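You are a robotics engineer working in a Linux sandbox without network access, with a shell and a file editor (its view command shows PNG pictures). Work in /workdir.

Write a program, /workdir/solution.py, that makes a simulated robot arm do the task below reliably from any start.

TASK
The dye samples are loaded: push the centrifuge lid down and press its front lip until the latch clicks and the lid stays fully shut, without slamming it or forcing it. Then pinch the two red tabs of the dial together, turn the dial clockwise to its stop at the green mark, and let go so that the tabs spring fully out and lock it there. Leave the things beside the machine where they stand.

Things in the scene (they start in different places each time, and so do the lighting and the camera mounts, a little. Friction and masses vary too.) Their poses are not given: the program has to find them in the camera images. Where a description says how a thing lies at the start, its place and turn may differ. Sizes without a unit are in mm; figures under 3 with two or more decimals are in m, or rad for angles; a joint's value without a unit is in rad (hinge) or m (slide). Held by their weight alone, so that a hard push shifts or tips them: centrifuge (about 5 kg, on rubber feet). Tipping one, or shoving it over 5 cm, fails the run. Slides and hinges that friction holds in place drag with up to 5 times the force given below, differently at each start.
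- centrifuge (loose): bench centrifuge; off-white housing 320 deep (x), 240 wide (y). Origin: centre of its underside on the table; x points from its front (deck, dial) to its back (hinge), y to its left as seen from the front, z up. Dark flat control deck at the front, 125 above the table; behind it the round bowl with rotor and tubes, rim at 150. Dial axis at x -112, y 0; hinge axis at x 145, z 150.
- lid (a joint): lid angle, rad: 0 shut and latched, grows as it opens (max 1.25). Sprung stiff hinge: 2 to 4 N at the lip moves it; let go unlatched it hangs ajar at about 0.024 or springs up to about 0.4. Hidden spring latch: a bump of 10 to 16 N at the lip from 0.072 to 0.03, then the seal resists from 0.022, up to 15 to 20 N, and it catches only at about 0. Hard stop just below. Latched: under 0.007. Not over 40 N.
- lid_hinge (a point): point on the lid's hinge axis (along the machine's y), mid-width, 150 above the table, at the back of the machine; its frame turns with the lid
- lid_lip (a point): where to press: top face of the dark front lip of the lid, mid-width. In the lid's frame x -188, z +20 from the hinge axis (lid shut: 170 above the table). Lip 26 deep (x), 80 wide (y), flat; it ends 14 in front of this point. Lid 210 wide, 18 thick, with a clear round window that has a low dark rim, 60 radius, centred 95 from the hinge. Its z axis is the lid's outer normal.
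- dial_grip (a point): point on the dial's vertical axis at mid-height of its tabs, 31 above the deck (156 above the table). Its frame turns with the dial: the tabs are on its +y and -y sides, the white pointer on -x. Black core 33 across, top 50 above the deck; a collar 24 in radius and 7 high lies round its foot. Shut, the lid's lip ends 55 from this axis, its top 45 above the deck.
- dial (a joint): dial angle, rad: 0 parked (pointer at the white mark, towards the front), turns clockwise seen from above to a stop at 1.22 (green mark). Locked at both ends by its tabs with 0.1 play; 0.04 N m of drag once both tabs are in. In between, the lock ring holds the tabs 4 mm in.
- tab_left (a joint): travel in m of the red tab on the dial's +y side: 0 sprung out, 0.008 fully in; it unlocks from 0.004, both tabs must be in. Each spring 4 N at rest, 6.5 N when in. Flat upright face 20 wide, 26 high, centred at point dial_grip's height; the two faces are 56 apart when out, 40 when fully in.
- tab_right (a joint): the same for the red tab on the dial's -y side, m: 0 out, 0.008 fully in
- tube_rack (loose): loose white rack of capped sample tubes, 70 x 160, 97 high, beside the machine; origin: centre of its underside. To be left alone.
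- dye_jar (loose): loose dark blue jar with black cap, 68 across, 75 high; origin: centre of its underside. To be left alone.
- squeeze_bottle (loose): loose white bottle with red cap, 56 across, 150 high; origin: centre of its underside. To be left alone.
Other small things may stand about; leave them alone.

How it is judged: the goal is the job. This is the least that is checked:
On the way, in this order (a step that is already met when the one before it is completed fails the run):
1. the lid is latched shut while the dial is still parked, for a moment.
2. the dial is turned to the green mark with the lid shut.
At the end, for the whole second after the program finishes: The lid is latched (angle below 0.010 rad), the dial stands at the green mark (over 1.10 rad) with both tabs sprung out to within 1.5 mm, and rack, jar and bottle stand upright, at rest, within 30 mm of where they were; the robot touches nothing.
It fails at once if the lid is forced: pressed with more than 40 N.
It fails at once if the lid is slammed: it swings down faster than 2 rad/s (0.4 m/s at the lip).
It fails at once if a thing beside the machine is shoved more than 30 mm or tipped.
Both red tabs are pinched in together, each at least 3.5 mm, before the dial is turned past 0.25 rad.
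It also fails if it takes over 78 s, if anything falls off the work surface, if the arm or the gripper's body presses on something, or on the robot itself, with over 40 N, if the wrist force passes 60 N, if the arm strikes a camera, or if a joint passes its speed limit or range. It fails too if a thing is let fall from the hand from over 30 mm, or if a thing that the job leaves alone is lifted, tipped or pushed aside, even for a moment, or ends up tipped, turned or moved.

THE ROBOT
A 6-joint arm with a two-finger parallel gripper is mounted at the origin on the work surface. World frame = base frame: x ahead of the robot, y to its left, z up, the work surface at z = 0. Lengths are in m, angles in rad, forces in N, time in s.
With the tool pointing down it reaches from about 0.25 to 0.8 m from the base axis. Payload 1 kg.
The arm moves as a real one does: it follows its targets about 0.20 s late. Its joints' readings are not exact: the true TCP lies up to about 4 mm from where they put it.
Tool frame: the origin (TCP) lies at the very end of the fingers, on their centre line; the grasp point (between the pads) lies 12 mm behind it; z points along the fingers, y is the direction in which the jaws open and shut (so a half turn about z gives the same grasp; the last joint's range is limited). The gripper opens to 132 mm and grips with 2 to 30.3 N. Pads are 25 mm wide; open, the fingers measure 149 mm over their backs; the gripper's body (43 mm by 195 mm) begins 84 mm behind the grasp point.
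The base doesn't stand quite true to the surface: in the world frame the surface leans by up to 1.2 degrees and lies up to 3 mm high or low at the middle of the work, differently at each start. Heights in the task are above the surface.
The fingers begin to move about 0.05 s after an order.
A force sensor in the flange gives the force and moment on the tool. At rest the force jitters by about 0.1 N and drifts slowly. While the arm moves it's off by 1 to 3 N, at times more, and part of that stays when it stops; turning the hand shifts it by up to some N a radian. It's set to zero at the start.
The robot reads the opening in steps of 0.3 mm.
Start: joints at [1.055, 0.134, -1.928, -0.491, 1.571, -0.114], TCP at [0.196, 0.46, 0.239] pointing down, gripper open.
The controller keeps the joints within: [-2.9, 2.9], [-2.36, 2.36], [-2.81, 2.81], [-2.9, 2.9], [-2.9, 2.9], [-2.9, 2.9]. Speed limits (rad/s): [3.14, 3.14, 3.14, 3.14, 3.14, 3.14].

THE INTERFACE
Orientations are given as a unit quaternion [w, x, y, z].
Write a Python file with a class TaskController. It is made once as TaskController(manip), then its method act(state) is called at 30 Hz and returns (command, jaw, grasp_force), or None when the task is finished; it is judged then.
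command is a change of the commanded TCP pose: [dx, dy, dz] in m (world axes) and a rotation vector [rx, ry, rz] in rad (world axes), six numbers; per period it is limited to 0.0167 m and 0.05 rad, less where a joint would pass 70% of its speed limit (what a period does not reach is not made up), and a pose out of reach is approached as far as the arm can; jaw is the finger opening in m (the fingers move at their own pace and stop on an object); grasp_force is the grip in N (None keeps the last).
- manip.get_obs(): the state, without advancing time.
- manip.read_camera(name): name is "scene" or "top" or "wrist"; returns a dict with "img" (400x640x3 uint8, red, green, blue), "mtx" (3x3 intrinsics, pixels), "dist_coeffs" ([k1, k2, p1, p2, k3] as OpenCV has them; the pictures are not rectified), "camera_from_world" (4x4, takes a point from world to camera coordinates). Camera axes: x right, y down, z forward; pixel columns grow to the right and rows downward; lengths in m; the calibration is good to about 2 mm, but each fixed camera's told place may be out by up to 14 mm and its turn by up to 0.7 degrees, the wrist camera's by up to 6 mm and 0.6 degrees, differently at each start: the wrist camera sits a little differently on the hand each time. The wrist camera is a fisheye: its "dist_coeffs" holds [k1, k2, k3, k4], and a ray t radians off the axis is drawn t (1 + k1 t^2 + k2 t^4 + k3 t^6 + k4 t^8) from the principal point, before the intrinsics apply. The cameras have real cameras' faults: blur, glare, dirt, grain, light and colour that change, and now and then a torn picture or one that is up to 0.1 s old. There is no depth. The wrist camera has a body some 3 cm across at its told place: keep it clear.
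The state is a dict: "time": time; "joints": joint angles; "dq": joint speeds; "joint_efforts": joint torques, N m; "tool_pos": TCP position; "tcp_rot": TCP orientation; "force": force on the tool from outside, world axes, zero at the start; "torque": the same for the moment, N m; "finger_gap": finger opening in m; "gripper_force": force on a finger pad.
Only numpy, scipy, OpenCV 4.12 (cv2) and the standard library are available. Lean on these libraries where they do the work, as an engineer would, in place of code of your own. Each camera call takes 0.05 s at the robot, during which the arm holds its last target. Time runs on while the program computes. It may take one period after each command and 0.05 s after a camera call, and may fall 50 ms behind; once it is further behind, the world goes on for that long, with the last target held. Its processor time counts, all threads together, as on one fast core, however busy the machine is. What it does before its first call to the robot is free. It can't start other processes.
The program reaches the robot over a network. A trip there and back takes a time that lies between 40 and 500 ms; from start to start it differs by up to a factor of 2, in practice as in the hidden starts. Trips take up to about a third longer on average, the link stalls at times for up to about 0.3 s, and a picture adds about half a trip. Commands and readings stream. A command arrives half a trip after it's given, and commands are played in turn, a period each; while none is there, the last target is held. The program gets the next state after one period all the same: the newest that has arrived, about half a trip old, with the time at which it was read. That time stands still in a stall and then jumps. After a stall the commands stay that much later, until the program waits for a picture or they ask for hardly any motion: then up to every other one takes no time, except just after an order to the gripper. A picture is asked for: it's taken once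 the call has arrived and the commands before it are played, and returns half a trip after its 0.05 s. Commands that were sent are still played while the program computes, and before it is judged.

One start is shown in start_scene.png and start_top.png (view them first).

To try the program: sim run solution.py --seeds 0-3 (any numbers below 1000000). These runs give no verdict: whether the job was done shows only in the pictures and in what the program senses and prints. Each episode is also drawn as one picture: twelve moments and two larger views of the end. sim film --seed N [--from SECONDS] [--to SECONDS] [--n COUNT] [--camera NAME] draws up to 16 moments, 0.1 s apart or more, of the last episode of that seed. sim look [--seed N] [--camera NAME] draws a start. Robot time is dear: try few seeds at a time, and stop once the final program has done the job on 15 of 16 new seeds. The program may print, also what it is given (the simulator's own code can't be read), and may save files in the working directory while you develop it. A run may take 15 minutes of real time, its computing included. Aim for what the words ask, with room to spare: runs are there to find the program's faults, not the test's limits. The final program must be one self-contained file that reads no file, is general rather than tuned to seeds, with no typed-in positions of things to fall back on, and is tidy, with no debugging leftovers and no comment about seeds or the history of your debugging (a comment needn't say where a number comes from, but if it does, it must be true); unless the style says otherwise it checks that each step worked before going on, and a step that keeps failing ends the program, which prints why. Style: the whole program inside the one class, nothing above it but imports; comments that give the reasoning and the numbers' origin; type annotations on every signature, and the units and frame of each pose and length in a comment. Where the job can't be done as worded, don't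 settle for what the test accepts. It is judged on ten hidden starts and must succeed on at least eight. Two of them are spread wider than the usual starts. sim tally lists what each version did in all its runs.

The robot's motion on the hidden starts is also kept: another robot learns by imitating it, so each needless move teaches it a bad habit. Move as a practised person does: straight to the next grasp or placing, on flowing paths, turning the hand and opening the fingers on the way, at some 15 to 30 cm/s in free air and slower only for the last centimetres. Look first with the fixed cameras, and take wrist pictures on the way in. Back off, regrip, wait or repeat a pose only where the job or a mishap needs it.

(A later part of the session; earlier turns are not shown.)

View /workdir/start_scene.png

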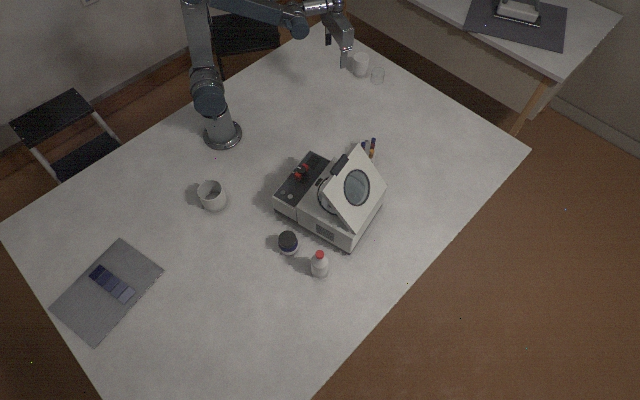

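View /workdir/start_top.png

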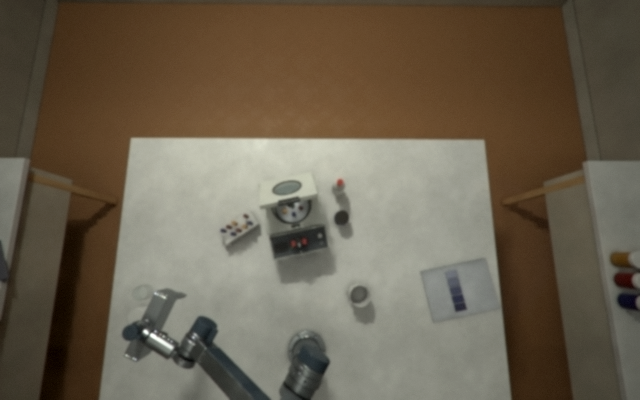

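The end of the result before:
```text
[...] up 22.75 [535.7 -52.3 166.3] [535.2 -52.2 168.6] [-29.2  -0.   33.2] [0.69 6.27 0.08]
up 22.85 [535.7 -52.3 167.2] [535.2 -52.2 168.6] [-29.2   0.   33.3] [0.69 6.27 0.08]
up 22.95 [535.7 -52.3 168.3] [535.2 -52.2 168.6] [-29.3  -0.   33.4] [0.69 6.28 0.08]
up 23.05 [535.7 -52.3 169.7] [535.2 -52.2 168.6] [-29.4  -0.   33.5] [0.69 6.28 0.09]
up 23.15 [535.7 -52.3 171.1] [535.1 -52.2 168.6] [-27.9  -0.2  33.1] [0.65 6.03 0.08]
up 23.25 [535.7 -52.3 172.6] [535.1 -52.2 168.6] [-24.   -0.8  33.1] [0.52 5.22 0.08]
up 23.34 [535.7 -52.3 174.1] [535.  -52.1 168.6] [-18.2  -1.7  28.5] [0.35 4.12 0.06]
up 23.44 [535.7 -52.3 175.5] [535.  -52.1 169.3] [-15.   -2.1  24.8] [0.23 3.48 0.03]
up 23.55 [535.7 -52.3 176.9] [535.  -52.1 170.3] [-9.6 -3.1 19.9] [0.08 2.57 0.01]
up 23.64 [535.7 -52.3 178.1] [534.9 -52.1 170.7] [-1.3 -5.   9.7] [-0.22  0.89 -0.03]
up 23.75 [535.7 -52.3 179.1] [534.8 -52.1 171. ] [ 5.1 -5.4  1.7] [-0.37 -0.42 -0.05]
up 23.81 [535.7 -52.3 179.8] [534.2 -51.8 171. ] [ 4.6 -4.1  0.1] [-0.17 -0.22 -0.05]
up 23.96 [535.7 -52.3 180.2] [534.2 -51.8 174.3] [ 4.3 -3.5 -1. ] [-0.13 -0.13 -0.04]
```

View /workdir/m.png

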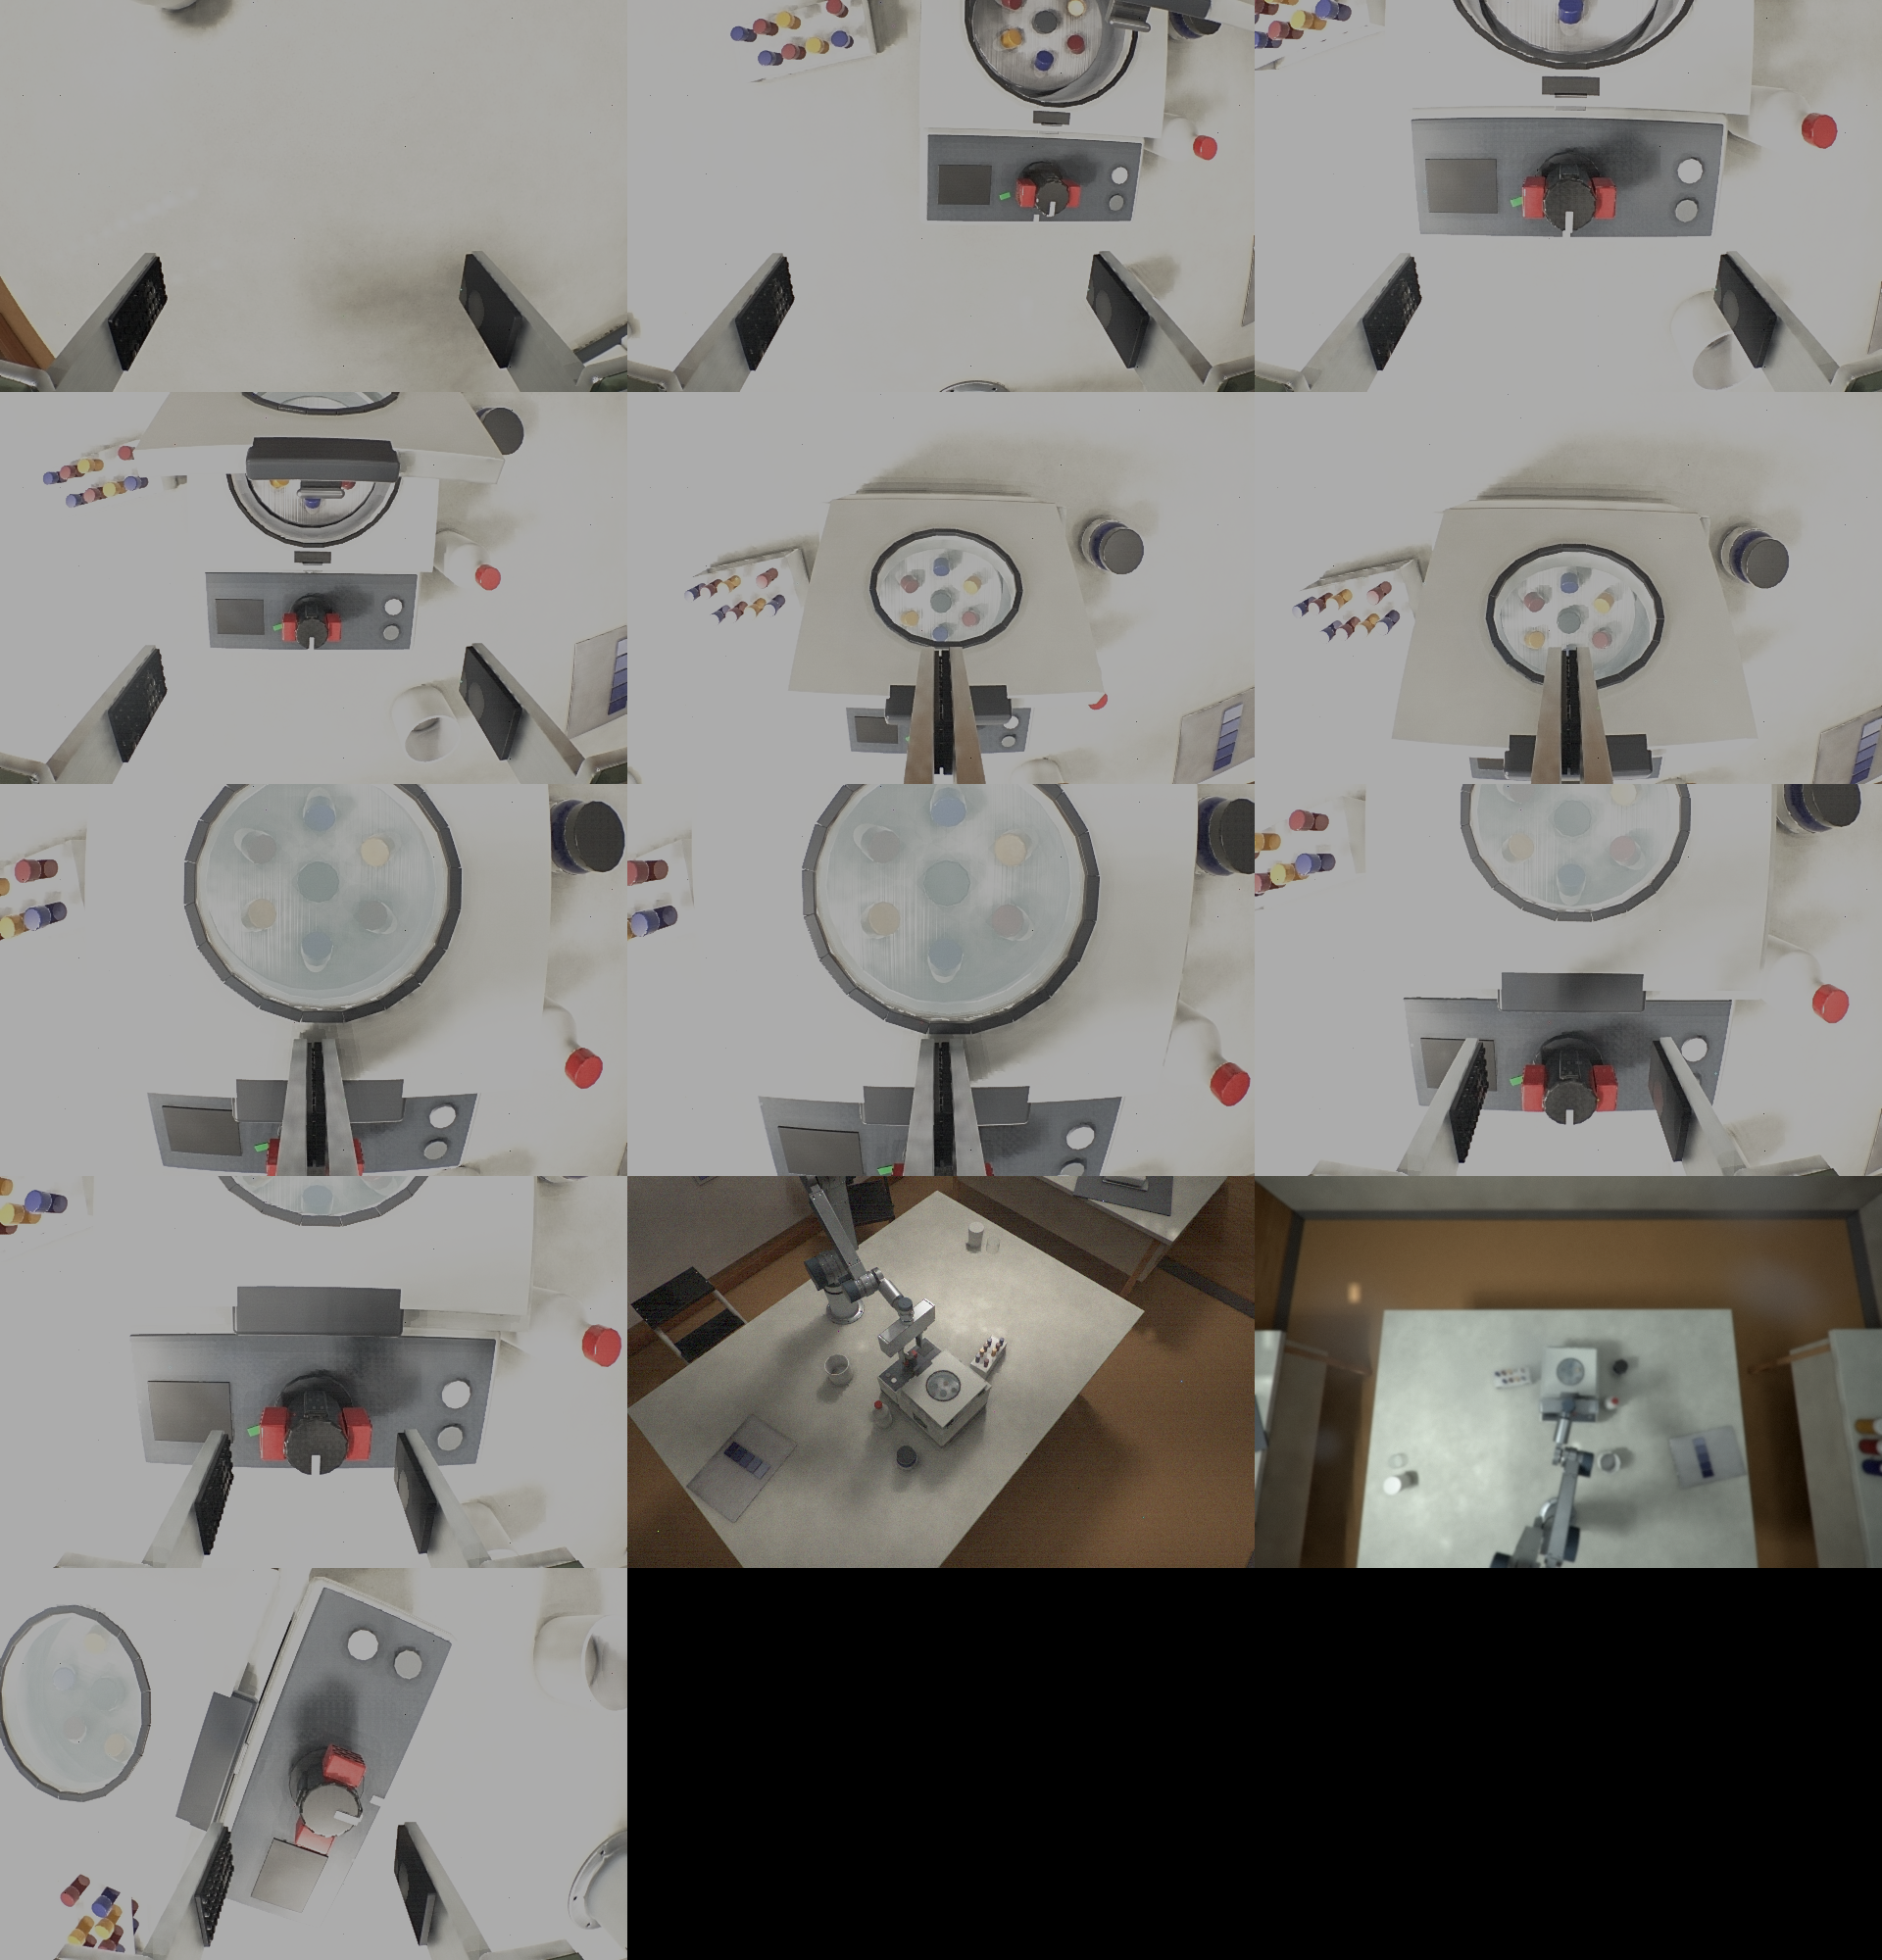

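```bash
cd /workdir; cat > dev/t3.py <<'E'
import pickle,cv2,numpy as np
log,pics=pickle.load(open('data/survey.pkl','rb'))
def z(i,x,y,w,h,k): 
    im=cv2.resize(pics[i][1]['img'][y:y+h,x:x+w],None,fx=k,fy=k,interpolation=cv2.INTER_CUBIC); return cv2.convertScaleAbs(im,alpha=1.4)
cv2.imwrite('m.png',np.vstack([z(9,100,90,450,310,4),z(3,100,0,450,180,4)])[:,:,::-1])
cv2.imwrite('m2.png',np.vstack([z(12,100,0,400,360,4),np.hstack([z(0,80,245,100,140,8),z(0,455,245,100,140,8)])[:520]])[:,:,::-1])
E
python3 dev/t3.py
```

View /workdir/m.png

View /workdir/m2.png

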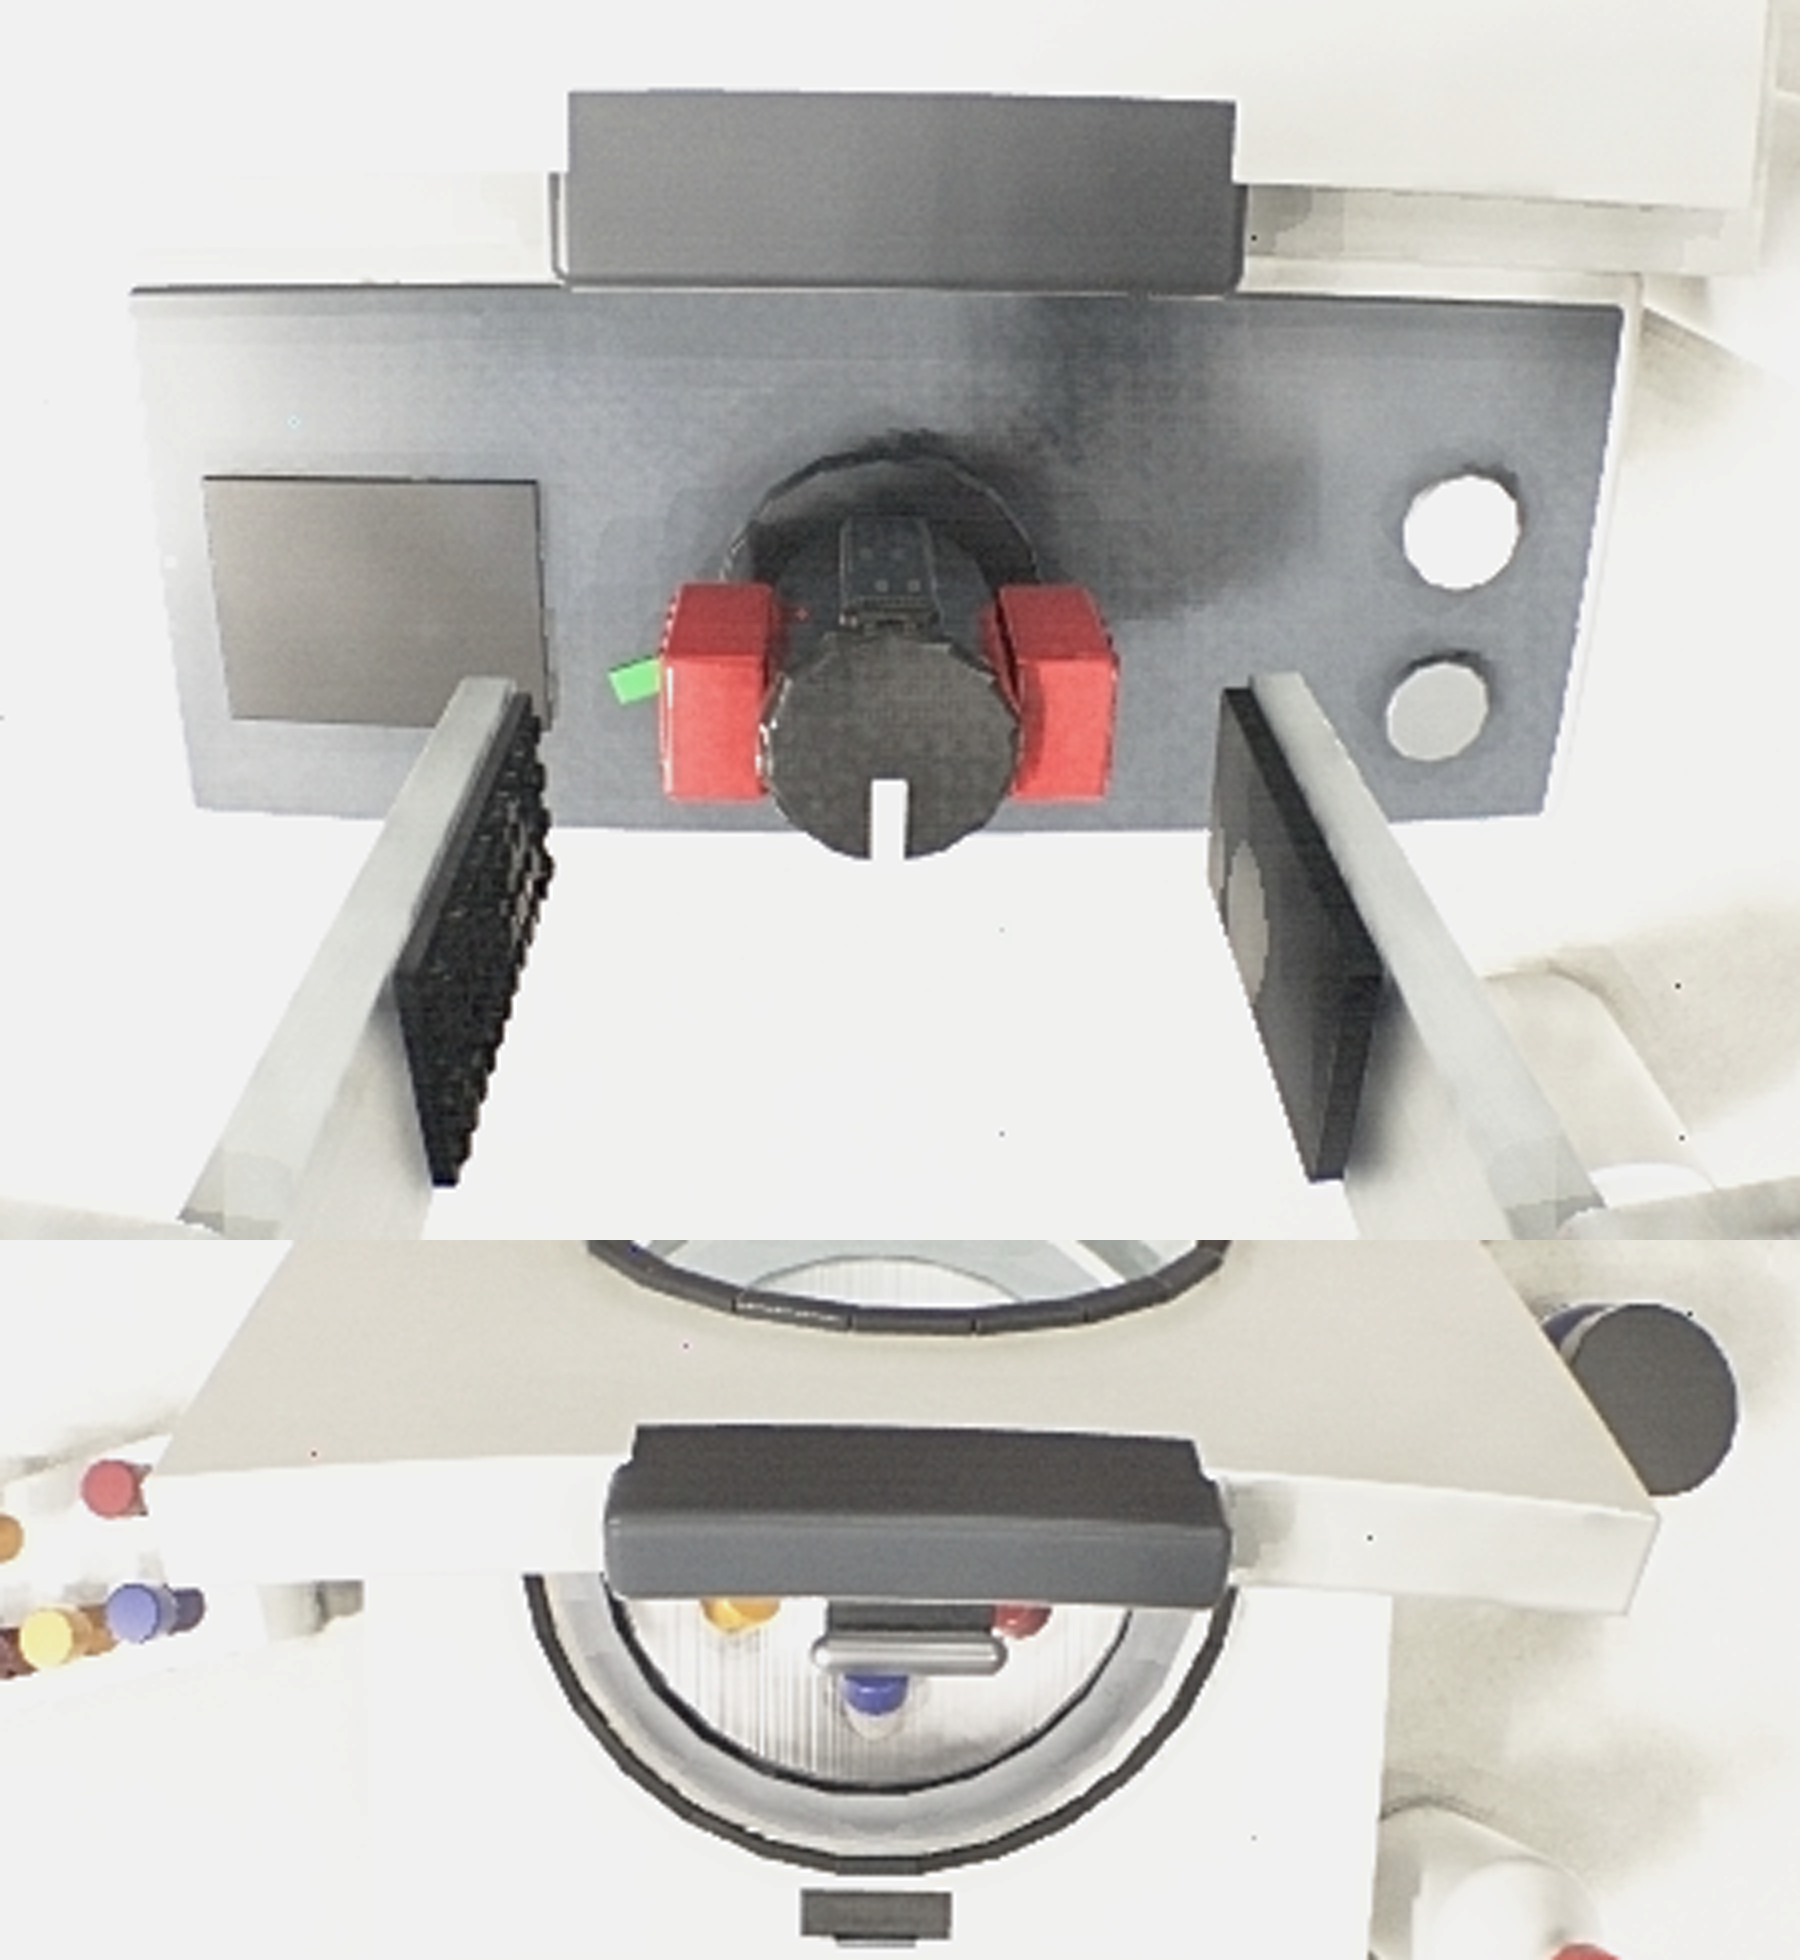

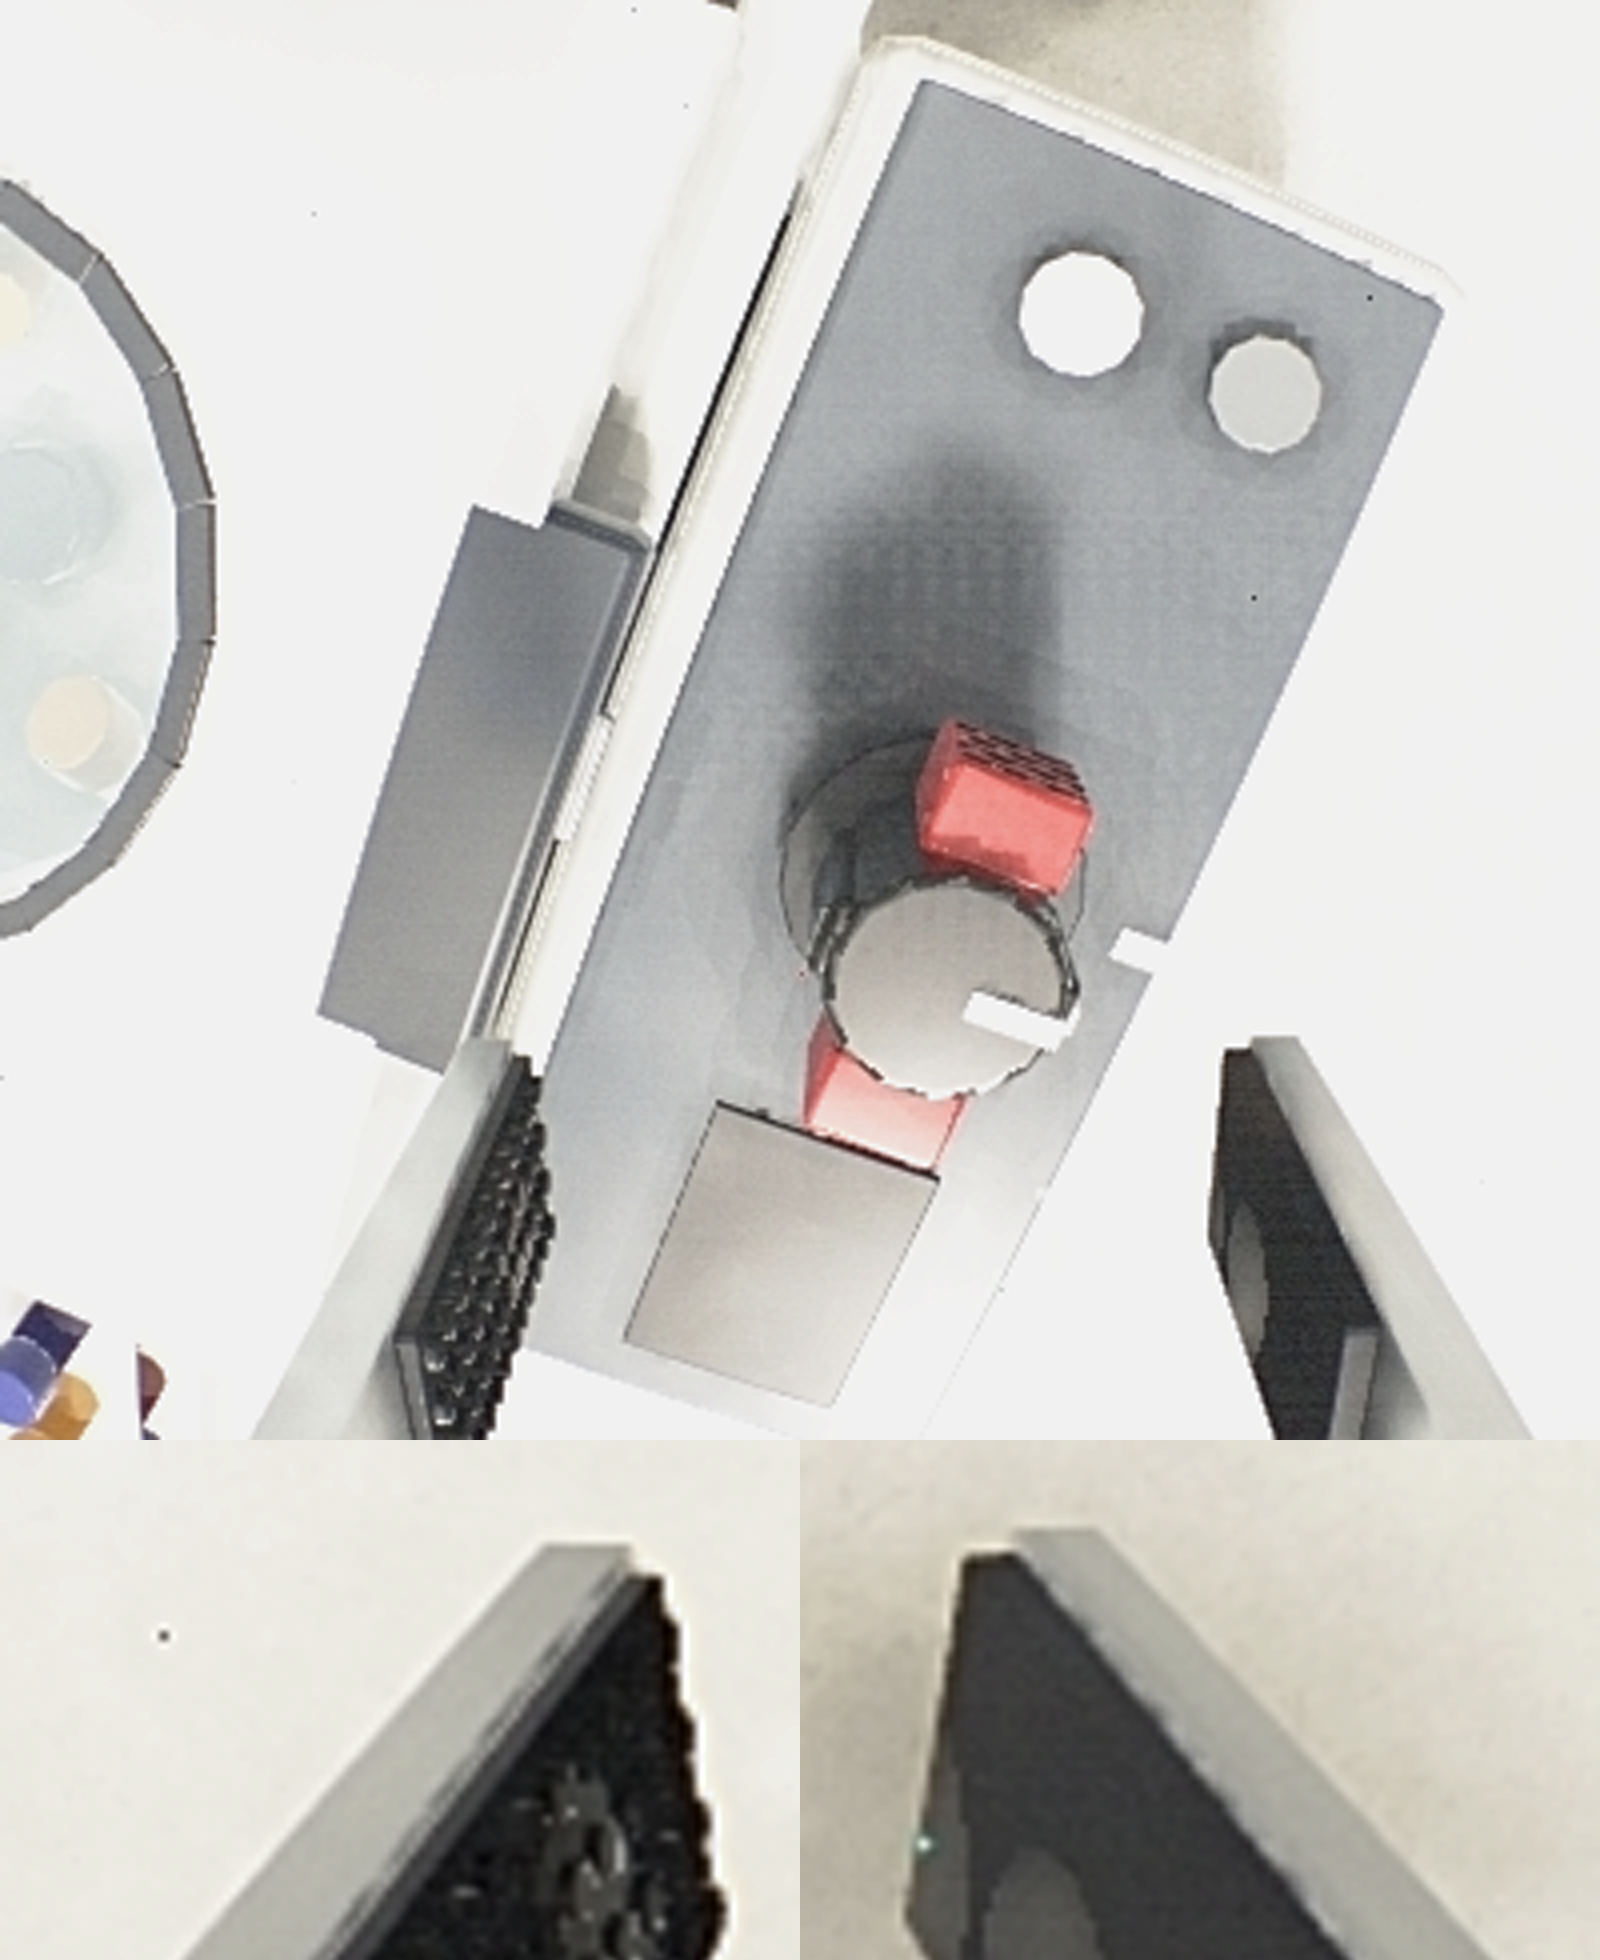

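```bash
cd /workdir; cat > dev/ba.py <<'E'
import pickle,cv2,glob,itertools,numpy as np
from scipy.spatial.transform import Rotation as R
from scipy.spatial import ConvexHull
from scipy.optimize import least_squares
np.set_printoptions(precision=4,suppress=True,linewidth=150)
log,pics=pickle.load(open('data/survey.pkl','rb'))
def T(t,r):
    M=np.eye(4);M[:3,:3]=R.from_rotvec(r).as_matrix();M[:3,3]=t;return M
def ap(M,P): return P@M[:3,:3].T+M[:3,3]
def box(x,y,z): return np.array(list(itertools.product(x,y,z)))
def disc(x,y,r,zs,n=20): a=np.arange(n)*2*np.pi/n; return np.array([[x+r*np.cos(t),y+r*np.sin(t),z] for t in a for z in zs])
def proj(c,P):
    return cv2.fisheye.projectPoints(P[None],np.zeros(3),np.zeros(3),c['mtx'],c['dist_coeffs'])[0][0]
D=dict(X=547,Y=-50,Z=0,rx=0,ry=0,yaw=-10,a=1000,dial=0,cx=0,cy=0,cz=0,crx=0,cry=0,crz=0,
 dx0=-155,dx1=-68,dy=112,dz=125.5,ro=63,ri=57,rz=20,rc=-95,lx0=-202,lx1=-176,ly=40,lz=20,
 bx=-100,by=-90,br=9,bz=128,sx0=-52,sx1=-40,sy=17,ox=50,orr=84,oz=152,ty=28,tx=10,tz0=143,tz1=169,cr=16.5,tc=-112,
 px=12.5,pt=3,pz0=-36,pz1=-1,py=0)
SD=dict(X=50,Y=50,Z=5,rx=15,ry=15,yaw=50,a=200,dial=30,cx=4,cy=4,cz=4,crx=6,cry=6,crz=6,dz=.3,lz=.1,rc=.2,tc=.1,tz0=.5,tz1=.5,oz=2,py=.3,px=.5,pz1=1)
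def parts(d,i,pic):
    g={k:v/1000 for k,v in d.items()}; globals().update({'_'+k:v for k,v in g.items()})
    c=pic[1]; C=T([_cx,_cy,_cz],[_crx,_cry,_crz])@c['camera_from_world']
    M=C@T([_X,_Y,_Z],[_rx,_ry,0])@T([0,0,0],[0,0,_yaw])
    L=M@T([.145,0,.15],[0,_a if i<6 else 0,0]); K=M@T([_tc,0,0],[0,0,-_dial])
    st=pic[2]; H=C@T(st['tool_pos'],R.from_quat(st['tcp_rot'],scalar_first=True).as_rotvec())
    H=T([_cx,_cy,_cz],[_crx,_cry,_crz])@np.linalg.inv(T([.0815,.00045,-.15695],[-0.2368,-0.2384,1.5571])); h=st['finger_gap']/2+_py
    P=[('deck',M,box([_dx0,_dx1],[-_dy,_dy],[_dz]),1),('btn',M,disc(_bx,_by,_br,[_bz]),-1),
     ('house',M,box([-.06,.16],[-.12,.12],[.125,.15]),0),('slot',M,box([_sx0,_sx1],[-_sy,_sy],[.151]),1),('bowl',M,disc(_ox,0,_orr,[_oz],24),1),
     ('tab',K,box([-_tx,_tx],[.012,_ty],[_tz0,_tz1]),2),('tab',K,box([-_tx,_tx],[-.012,-_ty],[_tz0,_tz1]),2),('core',K,disc(0,0,.018,[.135,.175]),0),
     ('lid',L,box([-.19,0],[-.105,.105],[0,.018]),0),('ro',L,disc(_rc,0,_ro,[.018,_rz]),1),('ri',L,disc(_rc,0,_ri,[_rz]),-1),('lip',L,box([_lx0,_lx1],[-_ly,_ly],[_lz]),1)]
    for s in(1,-1): P+=[('fin',H,box([-.014,.014],[s*(h+.002),s*(h+.011)],[-.09,.001]),0),('pad',H,box([-_px,_px],[s*h,s*(h+_pt)],[_pz0,_pz1]),1 if h>.02 else 0)]
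    return [(n,ap(F,V),k) for n,F,V,k in P]
def samples(P,c):
    out=[];cover=[]
    for j in range(len(P))[::-1]:
        n,V,k=P[j]; u=V[:,:2]/np.maximum(V[:,2:],.01); h=ConvexHull(u)
        if k:
            for a,b in zip(h.vertices,np.roll(h.vertices,-1)):
                m=max(1,int(np.linalg.norm(u[a]-u[b])*420/6))
                for f in (np.arange(m)+.5)/m:
                    p=V[a]*(1-f)+V[b]*f; q=p[:2]/p[2]
                    if all((e@[*q,1]).max()>(.008) for nn,e in cover if not(nn=='ri' and n=='ro')): out.append((j,a,b,f,k))
        cover.append((n,h.equations))
    return np.array(out)
def pts(P,S,df=0):
    off=np.cumsum([0]+[len(p[1]) for p in P]);V=np.vstack([p[1] for p in P]);o=off[S[:,0].astype(int)];f=S[:,3:4]+df
    return V[o+S[:,1].astype(int)]*(1-f)+V[o+S[:,2].astype(int)]*f
def match(P,c,rad):
    S=samples(P,c);u=proj(c,pts(P,S));t=proj(c,pts(P,S,.01))-u;t/=np.linalg.norm(t,axis=1)[:,None];n=np.c_[t[:,1],-t[:,0]]
    im=cv2.GaussianBlur(c['img'].astype('f4'),(0,0),.8);g=im.mean(2);red=-(im[...,0]-im[...,1])*1.5
    s=np.arange(-rad,rad+.1,.25);Q=(u[:,None]+n[:,None]*s[None,:,None]).astype('f4')
    f=lambda I:cv2.remap(I,Q,None,cv2.INTER_CUBIC,borderMode=cv2.BORDER_REPLICATE)
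    pr=np.where(S[:,4:]==2,f(red),f(g)*S[:,4:]);gr=np.gradient(pr,axis=1)*4
    k=(gr*np.exp(-.5*(s/rad)**2)).argmax(1);ok=(gr[np.arange(len(k)),k]>5)&(u>3).all(1)&(u<[636,396]).all(1)&(k>0)&(k<len(s)-1)
    return S[ok],(u+n*s[k][:,None])[ok],n[ok],u
if __name__=='__main__':
  ids=[0,1,2,3,4,5,8,9,12]
  for it,rad in enumerate([16,12,8,6,6,4,3,3,2]):
    keys=list(D)[:14] if it<3 else list(D)
    if it==0: D0=dict(D)
    Ms=[match(parts(D,i,pics[i]),pics[i][1],rad) for i in ids]
    def res(x):
        d={**D,**dict(zip(keys,x))}
        return np.concatenate([((proj(pics[i][1],pts(parts(d,i,pics[i]),m[0]))-m[1])*m[2]).sum(1) for i,m in zip(ids,Ms)]+[[2*(d[k]-D0[k])/SD.get(k,8) for k in keys]])
    r=least_squares(res,[D[k] for k in keys],loss='soft_l1',f_scale=rad/6,max_nfev=12);D.update(zip(keys,r.x));print(rad,np.median(abs(r.fun)))
  print({k:round(float(v),1) for k,v in D.items()})
  O=[]
  for i in ids:
    im=cv2.resize(pics[i][1]['img'],None,fx=1.5,fy=1.5);m=match(parts(D,i,pics[i]),pics[i][1],2)
    for u in m[3]: cv2.circle(im,tuple(((u+.5)*1.5*16-8).astype(int).tolist()),16,(0,255,0),-1,cv2.LINE_AA,4)
    O.append(im)
  cv2.imwrite('m.png',np.vstack([np.hstack(O[i:i+2]) for i in (1,3,5,7)])[:,:,::-1])
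E
time python3 dev/ba.py
```

View /workdir/m.png

```text
16 2.221784289762825
12 2.384136236178155
8 1.9775419183959109
6 0.39380928723878006
6 0.4155694260093432
4 0.3662035998012008
3 0.30938226533846225
3 0.30589776995970136
2 0.2685821475343675
{'X': 556.4, 'Y': -53.5, 'Z': 0.6, 'rx': 12.1, 'ry': 4.8, 'yaw': -40.1, 'a': 971.8, 'dial': -4.1, 'cx': 2.5, 'cy': 4.3, 'cz': -2.2, 'crx': -3.3, 'cry': -12.0, 'crz': -0.0, 'dx0': -152.4, 'dx1': -65.2, 'dy': 112.2, 'dz': 123.5, 'ro': 57.6, 'ri': 52.4, 'rz': 20.7, 'rc': -95.1, 'lx0': -201.3, 'lx1': -179.1, 'ly': 38.3, 'lz': 18.4, 'bx': -100.1, 'by': -87.5, 'br': 9.2, 'bz': 127.9, 'sx0': -48.4, 'sx1': -36.8, 'sy': 17.4, 'ox': 50.1, 'orr': 83.2, 'oz': 153.1, 'ty': 27.8, 'tx': 9.6, 'tz0': 143.0, 'tz1': 168.9, 'cr': 16.5, 'tc': -112.0, 'px': 11.4, 'pt': 2.7, 'pz0': -45.8, 'pz1': -1.0, 'py': 0.3}

real	0m30.504s
user	0m49.153s
sys	0m0.634s
```

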